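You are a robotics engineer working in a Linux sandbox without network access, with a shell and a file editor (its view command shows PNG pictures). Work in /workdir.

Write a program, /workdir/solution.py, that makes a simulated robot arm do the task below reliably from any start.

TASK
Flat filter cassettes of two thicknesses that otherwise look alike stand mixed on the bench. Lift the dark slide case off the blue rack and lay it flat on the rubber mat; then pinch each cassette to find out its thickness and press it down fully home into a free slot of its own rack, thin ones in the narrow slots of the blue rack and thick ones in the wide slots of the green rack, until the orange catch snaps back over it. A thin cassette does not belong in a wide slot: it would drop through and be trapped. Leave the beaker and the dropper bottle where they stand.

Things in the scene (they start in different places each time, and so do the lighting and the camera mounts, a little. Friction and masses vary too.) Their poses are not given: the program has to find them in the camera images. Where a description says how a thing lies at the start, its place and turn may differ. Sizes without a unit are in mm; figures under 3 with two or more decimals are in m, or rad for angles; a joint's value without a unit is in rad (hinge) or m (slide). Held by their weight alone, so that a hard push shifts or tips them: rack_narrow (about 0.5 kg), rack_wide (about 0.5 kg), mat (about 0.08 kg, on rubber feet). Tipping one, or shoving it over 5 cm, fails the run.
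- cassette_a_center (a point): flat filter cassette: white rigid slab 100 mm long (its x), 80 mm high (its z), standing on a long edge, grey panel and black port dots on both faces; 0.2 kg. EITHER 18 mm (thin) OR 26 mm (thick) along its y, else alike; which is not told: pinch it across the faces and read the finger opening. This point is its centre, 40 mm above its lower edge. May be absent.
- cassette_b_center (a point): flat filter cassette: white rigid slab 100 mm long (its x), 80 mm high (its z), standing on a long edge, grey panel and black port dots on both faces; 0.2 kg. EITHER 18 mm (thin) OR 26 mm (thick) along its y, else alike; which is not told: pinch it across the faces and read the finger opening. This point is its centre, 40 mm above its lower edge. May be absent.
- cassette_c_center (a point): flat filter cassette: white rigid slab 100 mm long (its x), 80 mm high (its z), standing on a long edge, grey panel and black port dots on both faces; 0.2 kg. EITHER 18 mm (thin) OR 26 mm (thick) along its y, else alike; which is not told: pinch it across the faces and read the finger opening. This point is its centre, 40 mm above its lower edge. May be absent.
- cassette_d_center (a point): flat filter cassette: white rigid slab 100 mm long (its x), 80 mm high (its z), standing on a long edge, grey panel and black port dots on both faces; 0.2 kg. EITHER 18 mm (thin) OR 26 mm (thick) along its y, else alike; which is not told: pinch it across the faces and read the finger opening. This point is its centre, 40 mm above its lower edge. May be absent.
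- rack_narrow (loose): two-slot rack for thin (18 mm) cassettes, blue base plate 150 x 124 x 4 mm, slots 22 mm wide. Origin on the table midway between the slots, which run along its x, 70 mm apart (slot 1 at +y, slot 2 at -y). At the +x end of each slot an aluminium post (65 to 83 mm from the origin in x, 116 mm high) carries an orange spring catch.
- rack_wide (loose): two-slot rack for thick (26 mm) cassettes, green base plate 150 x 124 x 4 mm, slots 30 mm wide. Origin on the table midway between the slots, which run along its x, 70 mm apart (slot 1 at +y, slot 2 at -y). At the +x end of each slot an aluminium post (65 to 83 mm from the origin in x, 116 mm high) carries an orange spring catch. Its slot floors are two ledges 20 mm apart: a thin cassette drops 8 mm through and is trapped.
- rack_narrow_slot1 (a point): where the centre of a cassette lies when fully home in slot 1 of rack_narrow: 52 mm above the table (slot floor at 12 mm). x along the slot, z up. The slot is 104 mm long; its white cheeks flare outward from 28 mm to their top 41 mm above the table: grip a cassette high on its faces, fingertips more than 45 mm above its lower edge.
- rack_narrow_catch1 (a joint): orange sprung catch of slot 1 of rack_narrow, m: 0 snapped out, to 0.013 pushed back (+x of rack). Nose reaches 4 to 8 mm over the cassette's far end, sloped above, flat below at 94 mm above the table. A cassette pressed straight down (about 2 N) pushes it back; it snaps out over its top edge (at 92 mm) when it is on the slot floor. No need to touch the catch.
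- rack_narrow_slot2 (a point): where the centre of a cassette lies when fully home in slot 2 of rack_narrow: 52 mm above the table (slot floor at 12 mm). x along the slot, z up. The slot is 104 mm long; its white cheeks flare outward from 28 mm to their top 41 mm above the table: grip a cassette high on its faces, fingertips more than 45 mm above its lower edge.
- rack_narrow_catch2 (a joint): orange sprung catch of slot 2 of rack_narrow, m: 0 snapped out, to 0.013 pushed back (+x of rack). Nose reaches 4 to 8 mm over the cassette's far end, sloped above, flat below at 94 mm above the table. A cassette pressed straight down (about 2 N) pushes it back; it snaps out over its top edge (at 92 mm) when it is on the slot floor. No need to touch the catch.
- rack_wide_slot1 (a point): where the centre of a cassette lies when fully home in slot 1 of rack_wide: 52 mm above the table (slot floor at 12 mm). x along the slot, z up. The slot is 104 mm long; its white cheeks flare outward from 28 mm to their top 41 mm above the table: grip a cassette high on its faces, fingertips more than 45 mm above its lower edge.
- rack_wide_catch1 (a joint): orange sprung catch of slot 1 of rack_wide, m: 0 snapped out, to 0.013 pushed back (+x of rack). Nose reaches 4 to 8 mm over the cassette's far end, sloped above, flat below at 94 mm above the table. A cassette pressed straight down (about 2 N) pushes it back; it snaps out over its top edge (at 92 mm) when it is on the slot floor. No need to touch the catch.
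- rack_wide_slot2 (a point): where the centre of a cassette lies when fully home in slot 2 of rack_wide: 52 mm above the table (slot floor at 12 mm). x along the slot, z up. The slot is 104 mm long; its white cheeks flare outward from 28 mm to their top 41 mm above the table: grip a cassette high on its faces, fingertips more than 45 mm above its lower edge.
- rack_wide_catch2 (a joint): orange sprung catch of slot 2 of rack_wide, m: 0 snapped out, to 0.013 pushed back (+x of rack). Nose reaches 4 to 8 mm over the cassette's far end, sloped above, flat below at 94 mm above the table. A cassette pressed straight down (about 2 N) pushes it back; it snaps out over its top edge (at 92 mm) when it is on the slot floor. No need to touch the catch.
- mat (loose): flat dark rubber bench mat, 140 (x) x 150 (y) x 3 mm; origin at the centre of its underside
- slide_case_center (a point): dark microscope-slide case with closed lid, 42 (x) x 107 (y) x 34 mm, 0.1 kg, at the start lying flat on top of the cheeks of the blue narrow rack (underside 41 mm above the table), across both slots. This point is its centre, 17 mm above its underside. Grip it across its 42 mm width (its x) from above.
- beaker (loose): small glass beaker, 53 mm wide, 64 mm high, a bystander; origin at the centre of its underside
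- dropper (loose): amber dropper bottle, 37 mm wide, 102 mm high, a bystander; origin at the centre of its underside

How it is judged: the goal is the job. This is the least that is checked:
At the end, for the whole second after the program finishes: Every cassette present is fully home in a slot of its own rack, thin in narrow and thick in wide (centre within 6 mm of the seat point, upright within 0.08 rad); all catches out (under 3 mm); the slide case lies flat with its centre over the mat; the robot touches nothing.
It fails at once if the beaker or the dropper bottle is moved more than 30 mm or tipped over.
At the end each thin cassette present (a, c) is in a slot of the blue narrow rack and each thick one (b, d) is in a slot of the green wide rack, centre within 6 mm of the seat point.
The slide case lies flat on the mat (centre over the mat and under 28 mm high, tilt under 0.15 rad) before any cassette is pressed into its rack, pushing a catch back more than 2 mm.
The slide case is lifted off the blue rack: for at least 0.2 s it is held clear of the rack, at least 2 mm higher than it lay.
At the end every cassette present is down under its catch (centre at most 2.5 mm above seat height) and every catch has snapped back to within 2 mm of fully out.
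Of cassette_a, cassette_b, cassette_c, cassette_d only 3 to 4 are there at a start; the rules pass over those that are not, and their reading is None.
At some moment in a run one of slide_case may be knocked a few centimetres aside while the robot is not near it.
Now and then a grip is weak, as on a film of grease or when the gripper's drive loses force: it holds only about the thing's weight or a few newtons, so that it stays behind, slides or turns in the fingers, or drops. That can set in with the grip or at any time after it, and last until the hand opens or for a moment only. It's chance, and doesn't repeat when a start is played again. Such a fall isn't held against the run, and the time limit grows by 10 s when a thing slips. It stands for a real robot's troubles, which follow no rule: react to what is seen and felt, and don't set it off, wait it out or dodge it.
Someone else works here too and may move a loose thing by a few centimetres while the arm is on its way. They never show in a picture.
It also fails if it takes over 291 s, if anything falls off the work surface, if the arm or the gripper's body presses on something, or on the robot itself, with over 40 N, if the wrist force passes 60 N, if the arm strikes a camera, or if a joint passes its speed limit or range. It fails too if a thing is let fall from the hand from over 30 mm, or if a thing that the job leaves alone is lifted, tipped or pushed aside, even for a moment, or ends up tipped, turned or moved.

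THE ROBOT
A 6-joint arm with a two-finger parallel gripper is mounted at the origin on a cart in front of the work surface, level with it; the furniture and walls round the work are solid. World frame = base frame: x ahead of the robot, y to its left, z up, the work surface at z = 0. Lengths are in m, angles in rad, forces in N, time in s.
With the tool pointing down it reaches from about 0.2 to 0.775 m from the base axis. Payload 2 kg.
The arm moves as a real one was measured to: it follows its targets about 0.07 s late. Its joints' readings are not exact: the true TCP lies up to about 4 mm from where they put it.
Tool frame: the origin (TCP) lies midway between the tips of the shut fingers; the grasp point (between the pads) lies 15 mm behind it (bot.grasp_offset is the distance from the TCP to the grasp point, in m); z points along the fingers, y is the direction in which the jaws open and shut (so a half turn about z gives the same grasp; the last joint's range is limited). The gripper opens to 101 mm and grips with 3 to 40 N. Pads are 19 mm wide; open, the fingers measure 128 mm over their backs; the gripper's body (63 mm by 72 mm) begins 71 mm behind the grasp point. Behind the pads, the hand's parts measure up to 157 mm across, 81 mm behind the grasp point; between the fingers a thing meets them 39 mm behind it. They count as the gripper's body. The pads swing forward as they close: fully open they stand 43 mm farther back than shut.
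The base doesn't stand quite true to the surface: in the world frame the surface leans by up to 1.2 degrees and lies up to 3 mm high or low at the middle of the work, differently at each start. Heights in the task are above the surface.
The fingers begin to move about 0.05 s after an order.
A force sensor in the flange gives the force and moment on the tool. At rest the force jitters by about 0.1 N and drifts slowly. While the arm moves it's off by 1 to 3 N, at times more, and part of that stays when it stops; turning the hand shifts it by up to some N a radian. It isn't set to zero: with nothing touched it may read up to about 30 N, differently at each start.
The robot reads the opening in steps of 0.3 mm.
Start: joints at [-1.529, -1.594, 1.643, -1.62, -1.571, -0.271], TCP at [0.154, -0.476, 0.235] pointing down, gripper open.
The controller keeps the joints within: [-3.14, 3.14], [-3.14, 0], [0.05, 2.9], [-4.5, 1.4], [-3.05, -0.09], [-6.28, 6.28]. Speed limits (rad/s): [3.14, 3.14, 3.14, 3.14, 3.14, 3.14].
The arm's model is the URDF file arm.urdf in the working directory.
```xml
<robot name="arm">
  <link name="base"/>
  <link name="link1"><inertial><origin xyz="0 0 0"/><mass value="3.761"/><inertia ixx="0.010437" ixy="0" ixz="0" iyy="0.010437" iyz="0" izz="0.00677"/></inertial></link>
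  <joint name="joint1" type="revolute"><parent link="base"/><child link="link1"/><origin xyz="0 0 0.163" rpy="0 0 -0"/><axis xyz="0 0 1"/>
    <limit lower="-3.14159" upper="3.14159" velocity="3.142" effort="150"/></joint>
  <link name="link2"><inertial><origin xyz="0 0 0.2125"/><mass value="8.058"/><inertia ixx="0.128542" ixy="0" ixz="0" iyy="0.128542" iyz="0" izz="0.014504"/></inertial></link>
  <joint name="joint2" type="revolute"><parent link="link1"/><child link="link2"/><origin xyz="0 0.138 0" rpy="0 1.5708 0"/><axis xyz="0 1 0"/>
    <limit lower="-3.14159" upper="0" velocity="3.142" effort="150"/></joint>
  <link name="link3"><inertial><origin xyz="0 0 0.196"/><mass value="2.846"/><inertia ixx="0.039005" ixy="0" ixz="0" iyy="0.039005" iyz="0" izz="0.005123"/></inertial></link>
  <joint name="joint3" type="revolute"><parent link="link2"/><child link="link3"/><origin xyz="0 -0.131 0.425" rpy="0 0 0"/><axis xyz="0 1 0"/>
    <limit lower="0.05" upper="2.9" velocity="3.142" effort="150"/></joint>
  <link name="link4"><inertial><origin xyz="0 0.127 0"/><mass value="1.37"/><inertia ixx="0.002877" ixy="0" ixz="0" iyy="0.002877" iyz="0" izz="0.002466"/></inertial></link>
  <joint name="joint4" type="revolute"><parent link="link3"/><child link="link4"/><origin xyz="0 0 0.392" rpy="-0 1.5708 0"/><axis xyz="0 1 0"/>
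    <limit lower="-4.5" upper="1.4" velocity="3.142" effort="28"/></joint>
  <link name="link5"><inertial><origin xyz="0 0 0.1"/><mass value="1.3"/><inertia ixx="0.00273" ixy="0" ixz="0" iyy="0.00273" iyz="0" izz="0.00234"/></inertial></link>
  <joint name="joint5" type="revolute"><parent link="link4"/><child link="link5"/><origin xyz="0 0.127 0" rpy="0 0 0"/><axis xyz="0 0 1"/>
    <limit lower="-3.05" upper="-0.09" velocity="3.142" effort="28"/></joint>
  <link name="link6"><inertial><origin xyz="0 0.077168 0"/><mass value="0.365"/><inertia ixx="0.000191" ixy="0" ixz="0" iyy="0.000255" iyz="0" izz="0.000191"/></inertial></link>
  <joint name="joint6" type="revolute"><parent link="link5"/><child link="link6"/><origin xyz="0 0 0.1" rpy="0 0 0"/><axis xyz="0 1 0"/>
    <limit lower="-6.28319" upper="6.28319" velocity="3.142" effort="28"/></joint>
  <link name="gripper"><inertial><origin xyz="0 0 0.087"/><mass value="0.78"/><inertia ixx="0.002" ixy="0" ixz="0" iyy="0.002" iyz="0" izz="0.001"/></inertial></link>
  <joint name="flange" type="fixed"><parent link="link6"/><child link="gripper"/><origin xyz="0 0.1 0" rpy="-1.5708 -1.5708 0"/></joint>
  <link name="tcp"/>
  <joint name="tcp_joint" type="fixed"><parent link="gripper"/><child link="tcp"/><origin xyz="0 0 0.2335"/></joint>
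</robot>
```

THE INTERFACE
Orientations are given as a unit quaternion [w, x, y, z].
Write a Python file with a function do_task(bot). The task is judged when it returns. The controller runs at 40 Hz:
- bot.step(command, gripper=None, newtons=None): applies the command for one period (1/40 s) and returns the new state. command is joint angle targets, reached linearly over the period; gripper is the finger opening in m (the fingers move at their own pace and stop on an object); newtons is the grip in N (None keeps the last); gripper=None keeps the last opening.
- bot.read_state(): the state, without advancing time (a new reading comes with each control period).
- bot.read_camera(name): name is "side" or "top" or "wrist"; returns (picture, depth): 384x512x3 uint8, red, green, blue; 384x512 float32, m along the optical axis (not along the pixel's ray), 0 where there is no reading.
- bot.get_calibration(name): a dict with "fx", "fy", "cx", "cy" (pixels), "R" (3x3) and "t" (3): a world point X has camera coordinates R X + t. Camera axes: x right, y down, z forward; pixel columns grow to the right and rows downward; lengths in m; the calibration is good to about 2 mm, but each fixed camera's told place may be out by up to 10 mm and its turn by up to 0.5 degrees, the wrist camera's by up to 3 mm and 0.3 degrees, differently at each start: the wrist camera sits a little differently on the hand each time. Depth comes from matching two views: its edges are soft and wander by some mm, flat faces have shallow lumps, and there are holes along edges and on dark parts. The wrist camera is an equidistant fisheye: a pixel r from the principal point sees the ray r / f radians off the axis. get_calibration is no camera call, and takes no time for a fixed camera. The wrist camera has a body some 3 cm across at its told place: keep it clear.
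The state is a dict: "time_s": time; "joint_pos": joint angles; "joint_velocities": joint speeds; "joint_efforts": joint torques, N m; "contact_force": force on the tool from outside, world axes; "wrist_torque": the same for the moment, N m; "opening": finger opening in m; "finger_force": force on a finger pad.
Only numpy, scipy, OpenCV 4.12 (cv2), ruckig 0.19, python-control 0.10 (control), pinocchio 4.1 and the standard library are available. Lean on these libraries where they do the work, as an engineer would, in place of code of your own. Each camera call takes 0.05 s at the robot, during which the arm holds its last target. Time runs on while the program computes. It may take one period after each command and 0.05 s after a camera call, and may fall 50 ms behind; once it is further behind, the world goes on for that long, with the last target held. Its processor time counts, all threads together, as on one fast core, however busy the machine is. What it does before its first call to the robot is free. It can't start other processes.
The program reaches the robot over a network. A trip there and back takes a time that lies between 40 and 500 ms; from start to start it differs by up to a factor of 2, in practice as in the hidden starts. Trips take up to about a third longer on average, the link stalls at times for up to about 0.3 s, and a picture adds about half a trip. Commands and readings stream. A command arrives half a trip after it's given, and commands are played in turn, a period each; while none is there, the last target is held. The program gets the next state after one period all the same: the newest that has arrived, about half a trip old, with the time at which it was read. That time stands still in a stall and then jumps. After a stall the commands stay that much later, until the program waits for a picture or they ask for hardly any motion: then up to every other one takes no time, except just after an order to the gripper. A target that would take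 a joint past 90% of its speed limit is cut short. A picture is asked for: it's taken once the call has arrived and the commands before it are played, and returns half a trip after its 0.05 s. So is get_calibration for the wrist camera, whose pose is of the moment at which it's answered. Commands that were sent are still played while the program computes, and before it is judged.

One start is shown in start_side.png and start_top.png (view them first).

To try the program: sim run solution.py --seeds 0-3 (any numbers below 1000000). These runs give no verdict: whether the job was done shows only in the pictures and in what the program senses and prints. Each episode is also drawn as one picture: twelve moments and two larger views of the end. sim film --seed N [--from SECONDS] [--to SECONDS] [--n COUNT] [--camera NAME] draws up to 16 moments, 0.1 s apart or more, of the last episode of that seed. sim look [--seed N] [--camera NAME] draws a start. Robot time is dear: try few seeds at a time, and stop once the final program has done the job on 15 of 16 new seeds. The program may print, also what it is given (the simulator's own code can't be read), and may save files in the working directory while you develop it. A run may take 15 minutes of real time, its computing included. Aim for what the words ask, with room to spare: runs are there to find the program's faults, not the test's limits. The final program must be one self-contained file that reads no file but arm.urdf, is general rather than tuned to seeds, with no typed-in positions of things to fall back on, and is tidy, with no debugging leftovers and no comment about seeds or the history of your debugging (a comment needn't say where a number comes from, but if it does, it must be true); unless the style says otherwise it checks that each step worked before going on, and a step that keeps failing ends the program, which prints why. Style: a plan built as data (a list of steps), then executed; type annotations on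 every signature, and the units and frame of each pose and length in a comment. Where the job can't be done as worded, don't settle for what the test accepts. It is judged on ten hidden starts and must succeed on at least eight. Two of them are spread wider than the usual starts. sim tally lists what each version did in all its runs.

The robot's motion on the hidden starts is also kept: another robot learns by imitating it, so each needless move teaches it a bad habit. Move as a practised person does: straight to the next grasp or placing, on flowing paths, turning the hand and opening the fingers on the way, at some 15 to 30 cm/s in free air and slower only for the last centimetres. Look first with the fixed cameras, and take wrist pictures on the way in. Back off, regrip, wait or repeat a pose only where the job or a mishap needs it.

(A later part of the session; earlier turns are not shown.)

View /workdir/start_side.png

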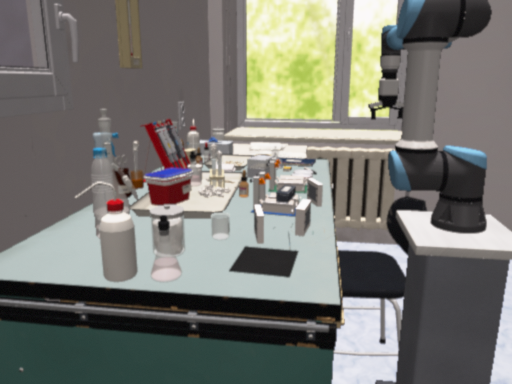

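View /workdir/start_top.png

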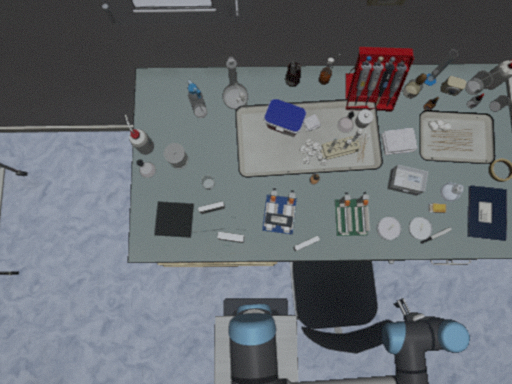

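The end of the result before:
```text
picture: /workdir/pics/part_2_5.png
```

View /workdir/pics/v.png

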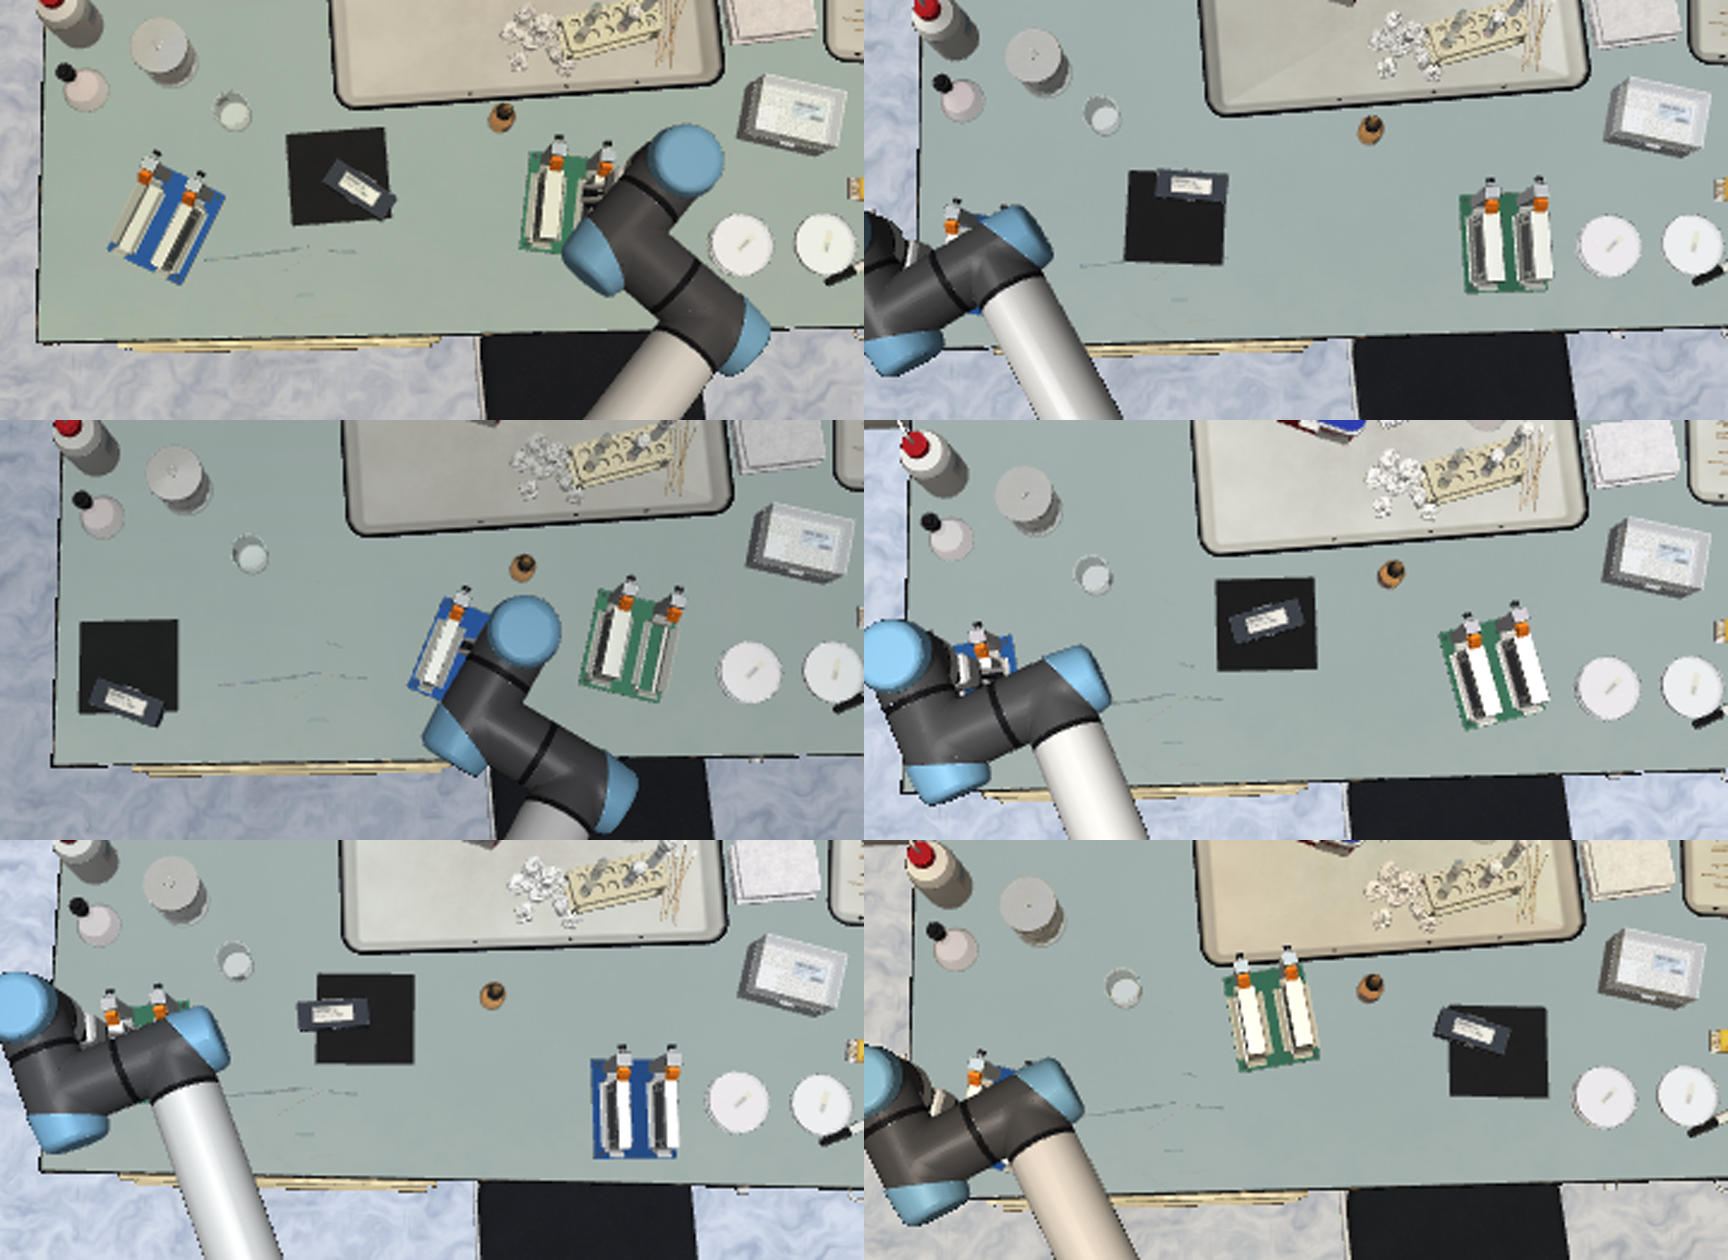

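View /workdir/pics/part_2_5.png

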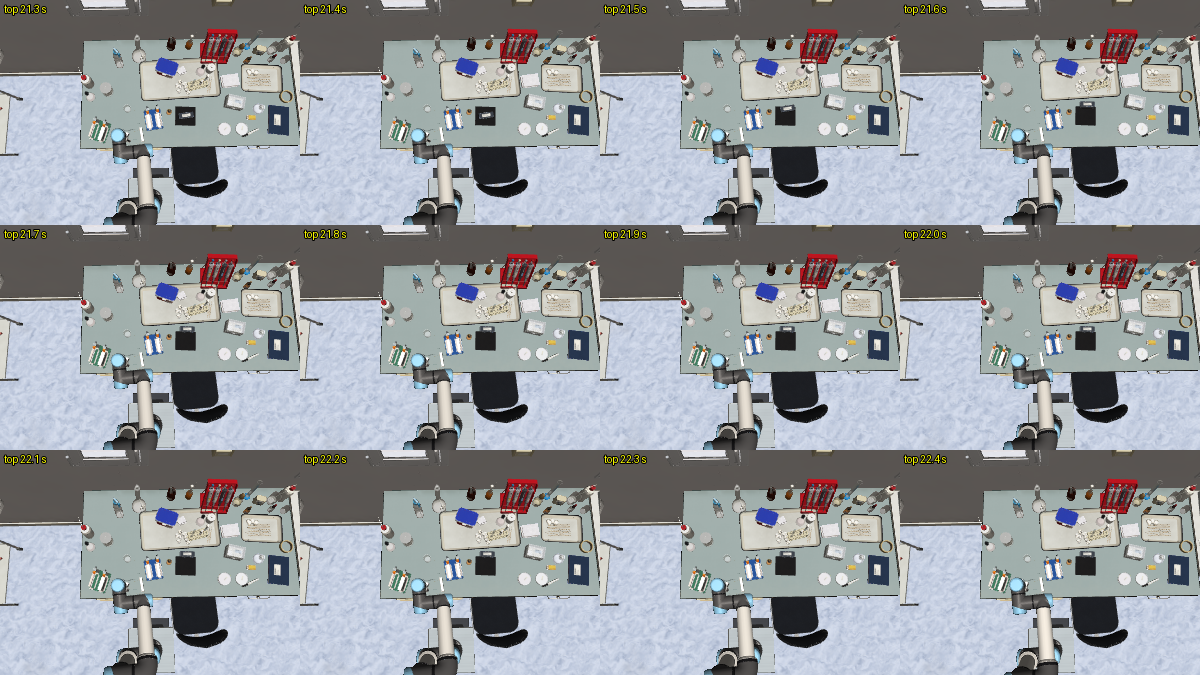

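```bash
cd /workdir; export OMP_NUM_THREADS=1 OPENBLAS_NUM_THREADS=1
PYTHONPATH=dev python - <<'E'
from ed import *
between('# How things are held.','# ---------------------------------------------------------------- geometry','''# How things are held.
CASSETTE_BITE, CASE_BITE = 0.030, 0.023  # from a thing's top down to the fingertips, m
CASSETTE_OPENING, CASE_OPENING, FULL_OPENING = 0.046, 0.064, 0.100  # on the way to a grasp, m
GRIP = 14.0  # N; light enough for a jammed thing to slide before the wrist is overloaded
FIRM_GRIP = 30.0  # N; for a fallen cassette, which is held off centre

# How the arm moves.
PERIOD = 1 / 40  # s
TRAVEL, APPROACH, ENTER, CREEP = 0.28, 0.15, 0.06, 0.012  # m/s
TURN_RATE = 1.7  # rad/s
BLEND = 0.45  # time over which starts, corners and stops are rounded, s
LEAD = 0.0015  # most that the target may run ahead of the hand while it feels its way down, m
CLEARANCE = 0.138  # above the bench for the fingertips or the load while travelling, m
ATTEMPTS = 4  # failures of one step that end the program


class StepFailed(Exception):
    """A step's check showed that it did not work; `remedy` lists steps to take before the next try."""

    def __init__(self, reason: str, *remedy: Step) -> None:
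        super().__init__(reason)
        self.remedy = remedy


class NotSeen(StepFailed):
    """A thing is not in the picture where it was expected."""


''')
rep("NOSE_X, NOSE_LEVEL = 0.044,","NOSE_X, NOSE_LEVEL = 0.0455,")
rep("MAT: Box","LID: Box = (-CASE_LENGTH / 2, CASE_LENGTH / 2, -CASE_WIDTH / 2, CASE_WIDTH / 2)\nMAT: Box")
rep('''def facing(''','''def heading(frame: Pose) -> float:
    """The direction of a pose's x axis about the world's z, rad."""
    return math.atan2(frame[1, 0], frame[0, 0])


def nearest(frames: list[Pose], to: Pose) -> int:
    """The index of the pose that lies closest to another."""
    return int(np.argmin([distance(frame, to) for frame in frames]))


def facing(''')
rep("wrap(coordinates(frame)[3] - yaw)","wrap(heading(frame) - yaw)")
rep("def wrap(angle: float) -> float:\n",'def wrap(angle: float | Array) -> float | Array:\n    """The same angle within half a turn of zero, rad."""\n')
rep("nearest = cv2.erode","closest = cv2.erode");rep("cv2.remap(nearest,","cv2.remap(closest,")
rep("        cell, half = 0.002, 45  # m; cells from the middle of the pattern to its border\n        reach = half + int(span / cell)\n","        cell = 0.002 if self.camera.fisheye else 0.003  # m\n        half = round(0.09 / cell)  # cells from the middle of the pattern to its border\n        reach = half + round(span / cell)\n")
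rep('raise StepFailed(f"the {colour} rack is not in sight")','raise NotSeen(f"the {colour} rack is not in sight")')
rep('raise StepFailed(f"the {colour} rack is not where it was")','raise NotSeen(f"the {colour} rack is not where it was")')
rep("    darkness: float  # the share of its patch that is dark\n","")
rep("            darkness = np.mean(self.brightness[window][patch] < 0.65)\n","")
rep(", frame[2, 3], darkness))",", frame[2, 3]))")
rep('''    def on_bench(self, frame: Pose) -> Pose:
        """The pose dropped onto this picture's bench and set upright."""
        x, y, _, yaw, _, _ = coordinates(inverse(self.bench) @ frame)
        return self.bench @ pose(x, y, 0.0, yaw)

''','')
rep("centre = self.on_bench(around)","centre = upright(self.bench, around, 0.0)")
rep('''def inside(''','''def upright(bench: Pose, frame: Pose, height: float) -> Pose:
    """The pose set square to the bench, at a height (m) above it."""
    x, y, _, yaw, _, _ = coordinates(inverse(bench) @ frame)
    return bench @ pose(x, y, height, yaw)


def height_in(base: Pose, frame: Pose) -> float:
    """How far a pose lies up the z axis of another, m."""
    return float((inverse(base) @ frame)[2, 3])


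def inside(''')
between('def find_mat','def find_held(','''def find_mat(view: View, guess: Pose | None) -> Pose:
    """The mat's pose: near the guess, or without one at the largest dark patch of the bench."""
    rubber = view.dark & view.between(-0.015, 0.015)
    if guess is None:
        count, labels, stats, _ = cv2.connectedComponentsWithStats(rubber.astype(np.uint8))
        if count < 2:
            raise NotSeen("the mat is not in sight")
        patch = labels == 1 + np.argmax(stats[1:, cv2.CC_STAT_AREA])
        guess = view.bench @ pose(*np.median(view.points[patch], axis=0))
    layers = [(rubber - 1.0 * view.bare, MAT_TOP, [MAT])]
    mat, area = view.match(layers, guess, 0.06, np.radians(np.arange(-45, 45, 5)))
    if area < (0.005 if view.camera.fisheye else 0.010):  # from the wrist, the held case hides part of it
        raise NotSeen("the mat is not in sight")
    return mat


def find_case(view: View, guess: Pose, levels: Iterable[float]) -> Pose:
    """The slide case in the top view, near the guess, with its lid at one of these heights (m)."""
    ends = [(LID[0], -0.032, *LID[2:]), (0.032, LID[1], *LID[2:])]  # dark, either side of the label
    best = (guess, 0.0)
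    for level in levels:
        lid = view.between(level - 0.014, level + 0.014)
        layers = [(lid - 1.0 * view.between(-0.02, level - 0.022), level, [LID]),
                  (2.0 * (lid & (view.brightness < 0.65)) - 2.0 * (view.brightness > 0.9), level, ends)]
        case, area = view.match(layers, guess, 0.12, np.radians(np.arange(-90, 90, 7.5)))
        if area > best[1]:
            best = (case @ pose(z=level), area)
    print('case score', round(best[1], 4))  #DBG
    if best[1] < 0.0035:
        raise NotSeen("the slide case is not in sight")
    return best[0]


def measure_case(view: View, guess: Pose) -> Pose:
    """The slide case in a wrist view; it may have been knocked aside, and may be tilted."""
    raised = view.between(0.02, 0.1)
    dark = (raised & (view.brightness < 0.65)).astype(np.uint8)
    rims, _ = cv2.findContours(dark, cv2.RETR_EXTERNAL, cv2.CHAIN_APPROX_SIMPLE)
    filled = cv2.drawContours(dark, rims, -1, 1, cv2.FILLED) > 0  # takes in the white label
    lids = [face.pose for face in view.faces(raised & filled) if face.measures(CASE_LENGTH, CASE_WIDTH, 0.007)]
    if not lids:
        raise NotSeen("the slide case is not where it was")
    return lids[nearest(lids, guess)]


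def find_standing(view: View) -> list[Pose]:
    """The cassettes that stand on the bench on a long edge."""
    found: list[Pose] = []
    for below in (0.012, 0.008) if view.camera.fisheye else (0.028, 0.020, 0.014):  # narrower parts close neighbours
        mask = view.between(CASSETTE_HEIGHT - below, CASSETTE_HEIGHT + 0.016) & (view.brightness > 0.8)
        for top in view.faces(mask):
            if (top.measures(CASSETTE_LENGTH, (THIN + THICK) / 2, 0.006 + view.camera.tolerance)
                    and top.height < CASSETTE_HEIGHT + 0.007 and all(distance(top.pose, other) > 0.02 for other in found)):
                found.append(upright(view.bench, top.pose, CASSETTE_HEIGHT))
    return found


def find_fallen(view: View) -> list[Face]:
    """The upper faces of the cassettes in a wrist view that lie on a face or stand on a short edge."""
    on_end = view.faces(view.between(CASSETTE_LENGTH - 0.005, CASSETTE_LENGTH + 0.005) & ~view.dark)
    found = [face for face in on_end if face.measures(CASSETTE_HEIGHT, (THIN + THICK) / 2, 0.008)]
    for low, high in ((0.012, 0.031), (0.012, 0.115), (0.045, 0.115)):  # on the bench, leaning, on a rack
        for face in view.faces(view.between(low, high)):
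            if (face.measures(CASSETTE_LENGTH, CASSETTE_HEIGHT, 0.006)
                    and all(distance(face.pose, other.pose) > 0.02 for other in found)):
                found.append(face)
    return found


def find_in_slot(view: View, slot: Pose) -> Pose | None:
    """The cassette that stands in a slot (its pose on the bench), fully home or not."""
    over = inside(apply(inverse(slot), view.world), (-0.045, 0.040, -0.008, 0.008))
    points = apply(inverse(slot), view.world[over & view.between(0.075, 0.125) & ~view.dark])
    if len(points) < 400:
        return None
    slope, _, height = fit_plane(points, 0.002)
    if np.sum(np.abs(points[:, 2] - slope * points[:, 0] - height) < 0.002) < 400:
        return None
    return slot @ pose(z=height - CASSETTE_HEIGHT, pitch=-np.arctan(slope)) @ pose(z=CASSETTE_HEIGHT)


''')
rep('''

# ---------------------------------------------------------------- moving
''','''

class Relief:
    """Heights above the bench on a grid, for keeping a tilted hand clear of its surroundings."""
    CELL, SIZE = 0.005, 480  # m; cells a side, with the robot's base in the middle

    def __init__(self, bench: Pose, views: list[View], moved: Face) -> None:
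        """The first view shows the whole bench; the later ones update it. The `moved` thing is left out."""
        self.to_bench = inverse(bench)
        heights = np.full((self.SIZE, self.SIZE), -1.0, np.float32)  # m; -1 where nothing was seen
        for view in views:
            seen = view.valid & (view.height > -0.015) & (view.height < (0.5 if view is views[0] else POST_TOP + 0.01))
            points = view.world[seen]
            box = (-moved.length / 2, moved.length / 2, -moved.width / 2, moved.width / 2)
            own = inside(apply(inverse(moved.pose), points), box, 2.5 * view.camera.tolerance)
            fresh = np.full_like(heights, -1.0)
            np.maximum.at(fresh, self.cells(points), np.where(own, 0.0, view.height[seen]))
            heights = np.where((fresh > -1) & (heights < POST_TOP + 0.02), fresh, heights)
        self.highest = cv2.dilate(heights, np.ones((5, 5), np.uint8))
        self.on_bench = cv2.erode(cv2.dilate(heights, np.ones((5, 5), np.uint8)), np.ones((17, 17), np.uint8)) > -1

    def cells(self, points: Array) -> tuple[Array, Array]:
        """The grid's indices of points (m, world frame)."""
        index = np.clip(apply(self.to_bench, points)[..., :2] / self.CELL + self.SIZE / 2, 0, self.SIZE - 1).astype(int)
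        return index[..., 0], index[..., 1]

    def room(self, frames: Array, points: Array) -> Array:
        """For each pose, the least height (m) of the points (m, that pose's frame) over anything on the bench."""
        world = np.einsum("nij,pj->npi", frames[:, :3, :3], points) + frames[:, None, :3, 3]
        below = self.highest[self.cells(world)]
        return np.where(below > 0.012, apply(self.to_bench, world)[..., 2] - below, 1.0).min(axis=1)


def lattice(box: Box, heights: Iterable[float]) -> Array:
    """Points (m, the box's frame) at most 2 cm apart that cover a box at each height."""
    xs, ys = (np.linspace(low, high, math.ceil((high - low) / 0.02) + 1) for low, high in (box[:2], box[2:]))
    return np.array([(x, y, z) for x in xs for y in ys for z in heights])


def hand_shape(opening: float) -> Array:
    """Points (m, hand frame) that fill the fingers at this opening (m), the hand, its camera and the wrist."""
    tips, side = setback(opening), opening / 2
    return np.vstack([lattice((-0.01, 0.01, -side - 0.014, side + 0.014), (tips - 0.01, tips + 0.015)),
                      lattice((-0.015, 0.015, -side - 0.03, side + 0.03), (tips + 0.04, 0.09)),
                      lattice((-0.036, 0.036, -0.04, 0.04), np.arange(0.09, 0.24, 0.025)),
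                      lattice((0.07, 0.11, -0.037, 0.003), (0.155, 0.19)),
                      lattice((-0.06, 0.06, -0.06, 0.06), (0.24, 0.30, 0.36))])


def within_reach(hands: Array) -> Array:
    """Which of these hand poses leave the wrist at a comfortable distance from the base axis."""
    radius = np.linalg.norm(hands[:, :2, 3] + 0.333 * hands[:, :2, 2], axis=1)
    return (radius > 0.30) & (radius < 0.72)


# ---------------------------------------------------------------- moving
''')
between('    def move(self','    def settle','''    def move(self, waypoints: list[Waypoint], force: float = 20.0) -> bool:
        """Flow through the waypoints, with rounded corners, and stop at the last.

        Halts and returns True when something pushes the tool up with more than `force` (N).
        Brakes smoothly if the load is lost."""
        path, goals = self.route(waypoints)
        weights = np.hanning(round(BLEND / PERIOD) + 2)[1:-1]
        recent = deque([path[0]] * len(weights), maxlen=len(weights))
        zero, last, tick = self.push, len(path) - 1, 0
        while tick < last + len(weights) and not self.dropped_now():
            recent.append(path[min(tick, last)])
            self.target = self.solve(pose(*np.average(recent, axis=0, weights=weights)), self.target)
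            self.step(goals[int(np.clip(tick - len(weights) // 2, 0, last))].opening)
            if self.push - zero > force:
                self.yield_to_contact()
                return True
            if self.lost_at is not None:
                last = min(last, tick)
            tick += 1
        return False

    def set_down(self, waypoints: list[Waypoint], force: float) -> None:
        """Flow through the waypoints, then feel on downwards until the load bears `force` (N).

        The target never runs far ahead of the readings, so a stalled link cannot build up force."""
        zero = self.push
        if self.move(waypoints, force=9.0):
            return
        start, sent = self.forward(self.target), 0.0
        for _ in range(120):
            gone = start[2, 3] - self.hand[2, 3]
            if self.push - zero > force or gone > 0.012 or self.lost_at is not None:
                break
            sent = float(np.clip(gone + LEAD, sent, sent + CREEP * PERIOD))
            self.target = self.solve(pose(z=-sent) @ start, self.target)
            self.step()
        self.yield_to_contact()

    def yield_to_contact(self) -> None:
        """Take the target back to where the arm was last read, which takes off the pressure."""
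        self.target = np.array(self.state["joint_pos"])
        self.step()

'''.replace(" and not self.dropped_now()",""))
rep('''        self.pushes.append(self.state["contact_force"][2])
''','''        self.pushes.append(self.state["contact_force"][2])
        if self.load is not None and self.opening < self.load - 0.006:
            self.load, self.lost_at = None, self.hand
''')
rep('''        self.top_camera = Camera(''','''        self.load: float | None = None  # width of the thing between the fingers, m
        self.lost_at: Pose | None = None  # where the hand was when the load slipped out
        self.top_camera = Camera(''')
between('    def settle','# ---------------------------------------------------------------- the job','''    def settle(self) -> None:
        """Wait until the readings have caught up with the target."""
        for _ in range(30):
            self.step()
            if (np.abs(self.state["joint_velocities"]).max() < 0.02
                    and np.abs(self.state["joint_pos"] - self.target).max() < 0.004):
                break

    def pinch(self, widths: Iterable[float], grip: float) -> float:
        """Close the fingers with a force (N) and return which of the widths (m) they have taken."""
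        before = self.opening
        readings: deque[tuple[float, float]] = deque([(self.state["time_s"], before)], maxlen=4)  # (s, m)
        for _ in range(80):
            self.step(0.0, grip)
            if self.state["time_s"] > readings[-1][0]:
                readings.append((self.state["time_s"], self.opening))
            if self.opening < before - 0.002 and abs(readings[0][1] - self.opening) < 0.0004:
                break
        found = self.opening
        print('  pinch', found, round(self.state['finger_force'], 1))  #DBG
        for width in widths:
            if abs(found - width) < 0.003:
                self.load = width
                return width
        self.release(before)
        raise StepFailed(f"the fingers closed to {found * 1000:.0f} mm")

    def release(self, opening: float) -> None:
        """Open the fingers towards `opening` (m) until they are clear of what they held."""
        self.load = None
        clear = min(opening - 0.001, self.opening + 0.005)
        for _ in range(60):
            self.step(opening)
            if self.opening > clear:
                return
        raise StepFailed("the fingers do not open")

    def wrist_view(self) -> View:
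        self.settle()
        picture, depth = self.bot.read_camera("wrist")
        self.state = self.bot.read_state()
        return View(self.wrist_camera, self.hand @ self.mount, picture, depth)

    def top_view(self, correction: Pose) -> View:
        """A picture from the top camera, whose told pose is shifted by `correction`."""
        return View(self.top_camera, correction @ self.top_camera.told, *self.bot.read_camera("top"))


''')
between('# ---------------------------------------------------------------- the job',None,'''# ---------------------------------------------------------------- the job

class Job:
    """What is known of the bench, and the actions that the plan is made of."""

    def __init__(self, arm: Arm) -> None:
        self.arm = arm
        self.home = arm.hand  # out of the top camera's way
        self.correction: Pose = np.eye(4)  # from where the top camera sees things to where the hand finds them
        self.aligned = False
        self.overview = arm.top_view(self.correction)  # the last top view with the arm out of the way
        self.bench = self.overview.bench
        self.racks = {size: find_rack(self.overview, colour) for size, colour in RACK_FOR.items()}
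        self.mat = find_mat(self.overview, None)
        self.case = find_case(self.overview, self.racks[THIN], [CHEEK_TOP + CASE_HEIGHT])
        self.cassettes = find_standing(self.overview)  # those that wait on the bench
        self.free = [(size, y) for size in RACK_FOR for y in SLOT_Y]  # slots: thickness, y in the rack frame; m
        self.chosen = self.free[0]  # the slot that the held cassette goes to
        self.held: Pose = np.eye(4)  # the held cassette, hand frame
        self.origin: Pose = np.eye(4)  # where the held cassette stood
        self.carrying_case = False

    # -- getting about

    def check_load(self) -> None:
        """Fail if the load has slipped out, and note that it is to be looked for under that spot."""
        if self.arm.lost_at is None:
            return
        spot, self.arm.lost_at = upright(self.bench, self.arm.lost_at, CASSETTE_HEIGHT), None
        if self.carrying_case:
            self.case = self.case if distance(spot, self.case) < 0.05 else spot
        else:
            self.cassettes.append(self.origin if distance(spot, self.origin) < 0.05 else spot)
        raise StepFailed("it slipped out of the fingers")

    def travel(self, goal: Pose, opening: float | None = None) -> None:
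        """Rise clear of everything and go to the goal."""
        start = self.arm.forward(self.arm.target)
        rise = min(height_in(self.bench, goal), self.safe_height()) - 0.008 - height_in(self.bench, start)
        way = [Waypoint(pose(*self.bench[:3, 2] * rise) @ start, TRAVEL)] if rise > 0.005 else []
        bumped = self.arm.move(way + [Waypoint(goal, TRAVEL, opening)])
        self.check_load()
        if bumped:
            raise StepFailed("the hand ran into something")

    def safe_height(self) -> float:
        """The height of the TCP above the bench (m) at which the hand and its load clear everything."""
        if self.arm.load is None:
            return CLEARANCE - 0.005
        return CLEARANCE + (CASE_HEIGHT - CASE_BITE if self.carrying_case else CASSETTE_HEIGHT - CASSETTE_BITE)

    def look(self, guess: Pose, opening: float | None, find: Callable[[View, Pose], Pose]) -> tuple[Pose, View]:
        """Go over a thing and find it with the wrist camera; follow it if it has been moved far."""
        for _ in range(3):
            self.travel(upright(self.bench, guess, self.safe_height()), opening)
            view = self.arm.wrist_view()
            self.bench = view.bench
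            self.check_load()
            found = facing(find(view, guess), heading(guess))
            if distance(found, guess) < 0.035 and abs(wrap(heading(found) - heading(guess))) < 0.5:
                return found, view
            guess = found
        raise StepFailed("it does not stay in one place")

    def reach_down(self, view: View, top: Pose, width: float, bite: float, opening: float) -> None:
        """Bring the open fingers (m) down either side of a thing of this width, `bite` below its top.

        They open less, or take it off centre, where a neighbour is in their way."""
        options = [(top @ pose(x=shift, z=-bite - setback(width)), gap)
                   for shift in (0.0, -0.01, 0.01, -0.02, 0.02) for gap in (opening, opening - 0.01)]
        for hand, gap in options:
            if crowding(view, hand, gap) < 15:
                break
        else:
            raise StepFailed("there is no room for the fingers")
        print('  reach', gap, coordinates(inverse(top) @ hand)[0].round(3), crowding(view, hand, gap))  #DBG
        way = [Waypoint(hand @ pose(z=bite + 0.015), APPROACH, gap), Waypoint(hand, 0.7 * APPROACH)]
        if self.arm.move(way, force=9.0):
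            raise StepFailed("the fingers came down on something")

    def set_down(self, hand: Pose) -> None:
        """Lower the load to where the hand's pose has it resting, and on until it does."""
        heights = [(0.06, TRAVEL), (0.02, APPROACH), (0.002, ENTER)]  # (m, m/s)
        self.arm.set_down([Waypoint(pose(z=height) @ hand, speed) for height, speed in heights], force=4.0)
        self.check_load()

    def search(self) -> None:
        """Get out of the top camera's way and find everything afresh."""
        self.travel(self.home)
        self.overview = view = self.arm.top_view(self.correction)
        self.racks = {size: find_rack(view, colour) for size, colour in RACK_FOR.items()}
        self.mat = find_mat(view, None)
        standing = find_standing(view)
        for top in standing:
            if self.cassettes:
                self.cassettes.pop(nearest(self.cassettes, top))
        self.cassettes += standing  # those not seen standing may have fallen over where they were
        if not (self.carrying_case and self.arm.load):
            self.case = find_case(view, self.case, [MAT_TOP + CASE_HEIGHT, CHEEK_TOP + CASE_HEIGHT])

    # -- the slide case

    def see_case(self, view: View, guess: Pose) -> Pose:
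        if not self.aligned:
            self.align_cameras(view)
        return measure_case(view, guess)

    def align_cameras(self, view: View) -> None:
        """Shift all that the top camera saw by its error at the blue rack."""
        self.aligned = True
        rack = measure_rack(view, RACK_FOR[THIN], THIN, self.racks[THIN])
        if distance(rack, self.racks[THIN]) < 0.025:
            self.correction = shift = pose(*(rack[:3, 3] - self.racks[THIN][:3, 3]))
            self.mat, self.racks[THICK] = shift @ self.mat, shift @ self.racks[THICK]
            self.cassettes = [shift @ cassette for cassette in self.cassettes]
            self.overview = View(self.overview.camera, shift @ self.overview.eye, self.overview.picture, self.overview.depth)
        self.racks[THIN] = rack

    def lift_case(self) -> None:
        """Take hold of the slide case across its width; the next step's travel lifts it."""
        self.carrying_case = True
        self.case, view = self.look(facing(self.case, heading(self.arm.hand)), CASE_OPENING, self.see_case)
        self.reach_down(view, self.case, CASE_WIDTH, CASE_BITE, CASE_OPENING)
        self.arm.pinch([CASE_WIDTH], GRIP)

    def middle_of_mat(self, turned_as: Pose) -> Pose:
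        return self.mat @ pose(yaw=heading(turned_as) - heading(self.mat))

    def see_mat(self, view: View, guess: Pose) -> Pose:
        self.mat = find_mat(view, self.mat)
        return self.middle_of_mat(guess)

    def lay_case(self) -> None:
        spot, view = self.look(self.middle_of_mat(self.arm.hand), None, self.see_mat)
        lid = find_held(view, self.arm.hand, CASE_LENGTH, CASE_WIDTH)
        self.set_down(spot @ pose(z=MAT_TOP + CASE_HEIGHT) @ inverse(lid))
        view = self.arm.wrist_view()
        self.case = self.arm.hand @ find_held(view, self.arm.hand, CASE_LENGTH, CASE_WIDTH)
        print('  lid', coordinates(lid).round(4), coordinates(inverse(view.bench) @ self.case).round(4))  #DBG
        if height_in(view.bench, self.case) > MAT_TOP + CASE_HEIGHT + 0.008:
            raise StepFailed("the case is not down on the mat")
        self.arm.release(CASE_OPENING)

    def check_case(self) -> None:
        """Fail if the top camera shows that the case has been knocked off the mat, or to its very edge."""
        view = self.arm.top_view(self.correction)
        mat = find_mat(view, self.mat)
        self.case = find_case(view, self.case, [MAT_TOP + CASE_HEIGHT])
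        print('  case on mat', (inverse(mat) @ self.case)[:2, 3].round(3))  #DBG
        if not inside((inverse(mat) @ self.case)[:3, 3], MAT, -0.012):
            self.mat = mat
            if self.arm.load is None:
                raise StepFailed("the case has been knocked aside", LIFT_CASE, LAY_CASE)
            raise StepFailed("the case has been knocked aside", PUT_BACK, LIFT_CASE, LAY_CASE, PINCH, CARRY)

    def glance_at_case(self) -> None:
        """As check_case, but let it pass while the arm hides the mat."""
        with suppress(NotSeen):
            self.check_case()

    # -- the cassettes

    def slot(self, which: tuple[float, float]) -> Pose:
        """A slot's pose at the level of the bench."""
        return self.racks[which[0]] @ pose(y=which[1])

    def see_slot(self, view: View, guess: Pose | None = None) -> Pose:
        size = self.chosen[0]
        self.racks[size] = measure_rack(view, RACK_FOR[size], size, self.racks[size])
        return self.slot(self.chosen)

    def see_cassette(self, view: View, guess: Pose) -> Pose:
        """The cassette nearest to the guess, standing on the bench or dropped into a free slot."""
        tops = [top for top in find_standing(view) if distance(top, guess) < 0.15]
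        if not tops or distance(tops[nearest(tops, guess)], guess) > 0.05:
            if any(distance(face.pose, guess) < 0.2 for face in find_fallen(view)):
                raise StepFailed("the cassette has fallen over", STAND_UP)
            for self.chosen in self.free:
                if distance(self.slot(self.chosen), guess) < 0.06:
                    tops += [top for top in [find_in_slot(view, self.see_slot(view))] if top is not None]
        if not tops:
            raise NotSeen("the cassette is not where it was")
        return tops[nearest(tops, guess)]

    def pinch_cassette(self) -> None:
        """Take hold of the nearest cassette; the finger opening tells its thickness."""
        if not self.cassettes:
            raise NotSeen("no cassette is known to be left")
        self.carrying_case = False
        guess = self.cassettes[nearest(self.cassettes, self.arm.hand)]
        towards = np.mean([heading(frame) for frame in (self.arm.hand, *self.racks.values())])
        self.origin, view = self.look(facing(guess, towards), CASSETTE_OPENING, self.see_cassette)
        self.cassettes[nearest(self.cassettes, self.origin)] = self.origin
        self.reach_down(view, self.origin, THICK, CASSETTE_BITE, CASSETTE_OPENING)
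        self.arm.pinch(RACK_FOR, GRIP)
        self.cassettes.pop(nearest(self.cassettes, self.origin))
        self.held = inverse(self.arm.hand) @ self.origin

    def lower_edge(self, slot: Pose) -> Array:
        """The middle of the held cassette's lower edge; m, in the slot's frame."""
        return (inverse(slot) @ self.arm.hand @ self.held @ pose(z=-CASSETTE_HEIGHT))[:3, 3]

    def is_between_cheeks(self) -> bool:
        x, y, z = self.lower_edge(self.slot(self.chosen))
        return math.hypot(x, y) < 0.008 and z < CHEEK_TOP - 0.005

    def carry_cassette(self) -> None:
        """Bring the held cassette over a free slot of its rack and measure both in one picture."""
        slots = [slot for slot in self.free if slot[0] == self.arm.load]
        if not slots:
            raise StepFailed("its rack is full")
        self.chosen = slots[nearest([self.slot(slot) for slot in slots], self.arm.hand)]
        if self.is_between_cheeks():  # it fell into the slot, and the catch may already hold one end
            return
        _, view = self.look(self.slot(self.chosen), None, self.see_slot)
        self.held = measure_held(view, self.arm.hand, self.chosen[0])
        print('  held', coordinates(self.held).round(4))  #DBG

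    def press_cassette(self) -> None:
        """Press the held cassette down past the catch, see that it has snapped out, and let go."""
        slot = self.slot(self.chosen)
        heights = [(POST_TOP, APPROACH), (CHEEK_TOP + 0.004, 0.8 * APPROACH), (SLOT_FLOOR + 0.002, ENTER)]  # (m, m/s)
        start = max(self.lower_edge(slot)[2], SLOT_FLOOR + 0.003)
        self.arm.set_down([Waypoint(slot @ pose(x=-0.001, z=height + CASSETTE_HEIGHT) @ inverse(self.held), speed)
                           for height, speed in heights if height < start], force=7.0)
        self.check_load()
        view = self.arm.wrist_view()
        self.check_load()
        g = slot  #DBG
        slot = self.see_slot(view)
        top = find_in_slot(view, slot)
        if top is None:
            raise StepFailed("the cassette did not enter the slot", CARRY)
        self.held = inverse(self.arm.hand) @ top
        proud = height_in(view.bench, top) - SLOT_FLOOR - CASSETTE_HEIGHT
        print('  seat', coordinates(inverse(g) @ slot)[[0, 1, 3]].round(4), 'proud %.4f lean %.3f catch %.4f' % (proud, lean(top, view.bench), catch_travel(view, slot)))  #DBG
        if proud > 0.003 or lean(top, view.bench) > 0.04 or catch_travel(view, slot) > 0.0018:
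            raise StepFailed("the catch has not snapped over the cassette", REGRIP if self.is_between_cheeks() else CARRY)
        self.arm.release(CASSETTE_OPENING)
        self.free.remove(self.chosen)

    def regrip(self) -> None:
        """Take a fresh hold of a cassette that stands in its slot."""
        top, size = self.arm.hand @ self.held, self.chosen[0]
        self.arm.release(size + 0.012)
        self.arm.move([Waypoint(top @ pose(z=-CASSETTE_BITE), ENTER)])
        self.arm.pinch([size], GRIP)
        self.held = inverse(self.arm.hand) @ top

    def put_back(self) -> None:
        """Stand the held cassette where it came from, to free the hand."""
        hand = self.origin @ inverse(self.held)
        self.travel(upright(self.bench, hand, self.safe_height()))
        self.set_down(hand)
        self.arm.release(CASSETTE_OPENING)
        self.cassettes.append(self.origin)

    # -- a cassette that has fallen over

    def see_fallen(self, view: View, guess: Pose) -> Pose:
        faces = [face.pose for face in find_fallen(view)]
        if not faces:
            raise StepFailed("the fallen cassette is not in sight")
        return faces[nearest(faces, guess)]

    def stand_up(self) -> None:
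        """Tip a fallen cassette from its face onto a short edge, and from there onto a long edge."""
        guess = self.cassettes[nearest(self.cassettes, self.arm.hand)]
        for _ in range(4):
            found, view = self.look(facing(guess, heading(self.racks[THIN])), None, self.see_fallen)
            faces = find_fallen(view)
            self.cassettes[nearest(self.cassettes, guess)] = found
            guess = self.tip_over(view, faces[nearest([face.pose for face in faces], found)])
            if abs(height_in(self.bench, guess) - CASSETTE_HEIGHT) < 0.005:
                return
        raise StepFailed("the cassette is still not upright")

    def tip_over(self, view: View, face: Face) -> Pose:
        """Grip a fallen cassette with the hand leaning one way and set it down leaning the other way,
        a quarter turn on. One that is hemmed in or propped up is only laid flat in a free place.

        Returns the pose of its new upper face."""
        relief = Relief(view.bench, [self.overview, self.arm.top_view(self.correction), view], face)
        on_end = face.width < CASSETTE_HEIGHT / 2
        # Sizes (m) along the upper face, down from it and between the jaws; fingertips in that face's frame.
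        if on_end:
            along, down, widths, opening = CASSETTE_HEIGHT, CASSETTE_LENGTH, list(RACK_FOR), CASSETTE_OPENING
            tips = pose(x=-0.012, z=-0.028, pitch=-0.87)
        else:
            down = THICK if THICK - 0.004 < face.height < THICK + 0.008 else THIN
            along, widths, opening = CASSETTE_LENGTH, [CASSETTE_HEIGHT], FULL_OPENING
            tips = pose(x=-0.01, z=-min(down - 0.008, 0.013), pitch=-np.pi / 4)
        resting = on_end or (face.height < THICK + 0.008 and lean(face.pose, view.bench) < 0.1)
        top = upright(view.bench, face.pose, face.height) if resting else face.pose
        top = facing(top, heading(self.arm.hand))
        behind = pose(z=-setback(max(widths)))
        shape = hand_shape(opening)

        grip, turn, height = tips @ behind, np.pi / 2, along
        tops = np.array([top, top @ pose(yaw=np.pi)])
        room = np.where(within_reach(tops @ grip) & resting, relief.room(tops @ grip, shape), -1.0)
        if room.max() > 0.012:
            top = tops[np.argmax(np.minimum(room, 0.03))]
        elif on_end:
            raise StepFailed("there is no room to tip the cassette over")
        else:
            grip, turn, height = pose(z=-0.012) @ behind, 0.0, down
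            if crowding(view, top @ grip, opening - 0.006) > 15:
                raise StepFailed("there is no room for the fingers")
        spot = self.free_spot(relief, top, pose(z=height / 2, pitch=turn) @ pose(z=down / 2) @ grip, shape)

        self.travel(pose(z=CLEARANCE + 0.01 - height_in(self.bench, top @ grip @ inverse(behind))) @ top @ grip, opening)
        if self.arm.move([Waypoint(pose(z=0.03) @ top @ grip, APPROACH), Waypoint(top @ grip, ENTER)], force=9.0):
            raise StepFailed("the fingers came down on something")
        self.arm.pinch(widths, FIRM_GRIP)
        self.origin = self.cassettes.pop(nearest(self.cassettes, top))
        hand = spot @ pose(z=height / 2, pitch=turn) @ pose(z=down / 2) @ grip
        self.travel(pose(z=CLEARANCE + 0.01) @ hand)
        self.set_down(hand)
        self.arm.release(opening)
        self.arm.settle()
        self.cassettes.append(spot @ pose(z=height, yaw=np.pi / 2 if turn and not on_end else 0.0))
        return self.cassettes[-1]

    def free_spot(self, relief: Relief, near: Pose, hand: Pose, shape: Array) -> Pose:
        """An open place on the bench, close to `near`, to set a cassette down with the hand posed as
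        `hand` (in that place's frame) and to take it up again with the hand leaning."""
        offsets = np.arange(-0.45, 0.46, 0.025)
        centre = upright(self.bench, near, 0.0)
        places = np.array([centre @ pose(x, y) for x in offsets for y in offsets])
        footprint = lattice((-0.06, 0.06, -0.06, 0.06), [0.0])
        places = places[relief.on_bench[relief.cells(places[:, :3, 3])] & within_reach(places)]
        places = places[(relief.room(places, footprint) > 0) & np.array([distance(p, self.mat) > 0.15 for p in places])]
        best, best_score = None, -np.inf
        for yaw in np.arange(-3, 5) * np.pi / 4:
            spots = places @ pose(yaw=yaw)
            room = np.where(within_reach(spots @ hand), relief.room(spots @ hand, shape), -1.0)
            again = [spots @ pose(z=0.04, yaw=side * np.pi / 4) @ pose(pitch=-0.87) for side in range(0, 8, 2)]
            again = [np.where(within_reach(hands), relief.room(hands, shape[::3]), -1.0) for hands in again]
            room = np.minimum(room, np.minimum(np.maximum(again[0], again[2]), np.maximum(again[1], again[3])))
            scores = (10 * np.minimum(room, 0.04) - np.linalg.norm(spots[:, :2, 3] - near[:2, 3], axis=1)
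                      - 0.05 * abs(yaw) - 0.05 * abs(wrap(heading(centre) + yaw)))
            scores[room < 0.015] = -np.inf
            if len(scores) and scores.max() > best_score:
                best, best_score = spots[np.argmax(scores)], scores.max()
        if best is None:
            raise StepFailed("there is no free place to stand the cassette")
        return best

    # -- the end

    def withdraw(self) -> None:
        self.travel(upright(self.bench, self.arm.hand, self.safe_height()))
        self.arm.settle()

    def check_bench(self) -> None:
        """Fail if a cassette is still standing on the bench."""
        view = self.arm.top_view(self.correction)
        self.cassettes += [top for top in find_standing(view)
                           if all(distance(top, other) > 0.07 for other in (*self.racks.values(), *self.cassettes))]
        if self.cassettes and self.free:
            raise StepFailed("a cassette is left on the bench", PINCH, CARRY, PRESS, WITHDRAW)


# ---------------------------------------------------------------- the plan

@dataclass(frozen=True)
class Step:
    name: str
    action: Callable[[Job], None]
    after_slip: tuple[Step, ...] = ()  # the steps that put its load back into the hand


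SEARCH = Step("search the bench", Job.search)
LIFT_CASE = Step("take the slide case", Job.lift_case)
LAY_CASE = Step("lay the slide case on the mat", Job.lay_case, (LIFT_CASE,))
GLANCE = Step("glance at the slide case", Job.glance_at_case)
PINCH = Step("pinch a cassette", Job.pinch_cassette)
CARRY = Step("carry the cassette to its rack", Job.carry_cassette, (PINCH,))
PRESS = Step("press the cassette home", Job.press_cassette, (PINCH, CARRY))
REGRIP = Step("grip the cassette afresh", Job.regrip)
PUT_BACK = Step("put the cassette back", Job.put_back, (PINCH,))
STAND_UP = Step("stand the cassette up", Job.stand_up)
WITHDRAW = Step("withdraw", Job.withdraw)
CHECK_BENCH = Step("check that no cassette is left", Job.check_bench)
CHECK_CASE = Step("check that the slide case is on the mat", Job.check_case)


def make_plan(cassettes: int) -> list[Step]:
    plan = [LIFT_CASE, LAY_CASE, PINCH, CARRY, GLANCE, PRESS]
    plan += [GLANCE, PINCH, CARRY, PRESS] * (cassettes - 1)
    return plan + [WITHDRAW, CHECK_BENCH, CHECK_CASE]


def execute(job: Job, plan: list[Step]) -> None:
    """Take the steps in turn. One that fails is tried again after its remedy, up to ATTEMPTS times."""
    todo = deque((step, 0) for step in plan)  # each with the number of times it has failed
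    while todo:
        step, failures = todo.popleft()
        print(f"{job.arm.state['time_s']:.1f}", step.name)  #DBG
        try:
            step.action(job)
        except StepFailed as failure:
            if failures + 1 == ATTEMPTS:
                print(f"Stopped: could not {step.name}: {failure}.")
                return
            print(f"At {job.arm.state['time_s']:.0f} s, trying again to {step.name}: {failure}.")
            if job.arm.load is None and step.after_slip:
                remedy = step.after_slip
            elif isinstance(failure, NotSeen) and step is not SEARCH:
                remedy = (SEARCH,)
            else:
                remedy = failure.remedy
            todo.extendleft(reversed([*((extra, failures) for extra in remedy), (step, failures + 1)]))
    print(f"Done: {len(RACK_FOR) * len(SLOT_Y) - len(job.free)} cassettes are home and the slide case is on the mat.")


def do_task(bot: Any) -> None:
    try:
        job = Job(Arm(bot))
    except StepFailed as failure:
        print(f"Stopped before moving: {failure}.")
        return
    execute(job, make_plan(len(job.cassettes)))
''')
rep("from dataclasses import dataclass, field","from contextlib import suppress\nfrom dataclasses import dataclass")
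rep("from scipy.signal import lfilter\nfrom scipy.spatial.transform import Rotation\n","")
rep("Counter, deque","deque")
save()
E
cat > dev/t1b.py <<'E'
from t1 import *
out=[]
for f in sorted(glob.glob('data/top_*'))+['data/cap0.pkl']:
    im,dp,c=pickle.load(open(f,'rb'))['top'];cam=Camera(c,False);t=time.process_time();v=View(cam,cam.told,im,dp);img=big(v,2)
    for col,th in(('green',THICK),('blue',THIN)): r=find_rack(v,col);draw(img,v,r,rack_edges(th)[:8],(0,0,255),2)
    m=find_mat(v,None);draw(img,v,m,outline(MAT,0,0),(0,255,255),2);t1=time.process_time()
    c=find_case(v,r,[.075]);t2=time.process_time();ks=find_standing(v);print(len(ks),round(t1-t,3),round(t2-t1,3))
    try: find_case(v,m,[.037]);print('FALSE')
    except NotSeen: pass
    draw(img,v,c,outline(LID,0,0),(0,255,0),2)
    for k in ks: draw(img,v,k,outline((-.05,.05,-.011,.011),0,0),(255,0,255),2)
    out.append(img[280:550,240:840])
cv2.imwrite('pics/v.png',np.vstack([np.hstack(out[i:i+3]) for i in range(0,21,3)]))
E
python dev/t1b.py | paste - - -
```

```text
case score 0.0041	3 0.181 0.06	case score 0.0
case score 0.0062	3 0.163 0.059	case score 0.0
case score 0.0046	4 0.127 0.046	case score 0.0
case score 0.0055	3 0.138 0.045	case score 0.0
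case score 0.005	3 0.125 0.047	case score 0.0
case score 0.0051	3 0.122 0.044	case score 0.0
case score 0.0053	4 0.121 0.045	case score 0.0
case score 0.0063	4 0.139 0.044	case score 0.0
case score 0.0049	4 0.119 0.045	case score 0.0
case score 0.005	3 0.121 0.046	case score 0.0
case score 0.0052	4 0.125 0.046	case score 0.0
case score 0.0049	3 0.162 0.057	case score 0.0
case score 0.0051	4 0.156 0.056	case score 0.0
case score 0.0047	3 0.16 0.06	case score 0.0
case score 0.005	4 0.16 0.058	case score 0.0
case score 0.0046	3 0.166 0.059	case score 0.0
case score 0.0058	3 0.168 0.06	case score 0.0
case score 0.0057	4 0.159 0.058	case score 0.0
case score 0.0053	3 0.164 0.06	case score 0.0
case score 0.0055	3 0.165 0.06	case score 0.0
case score 0.0059	4 0.166 0.06	case score 0.0
```

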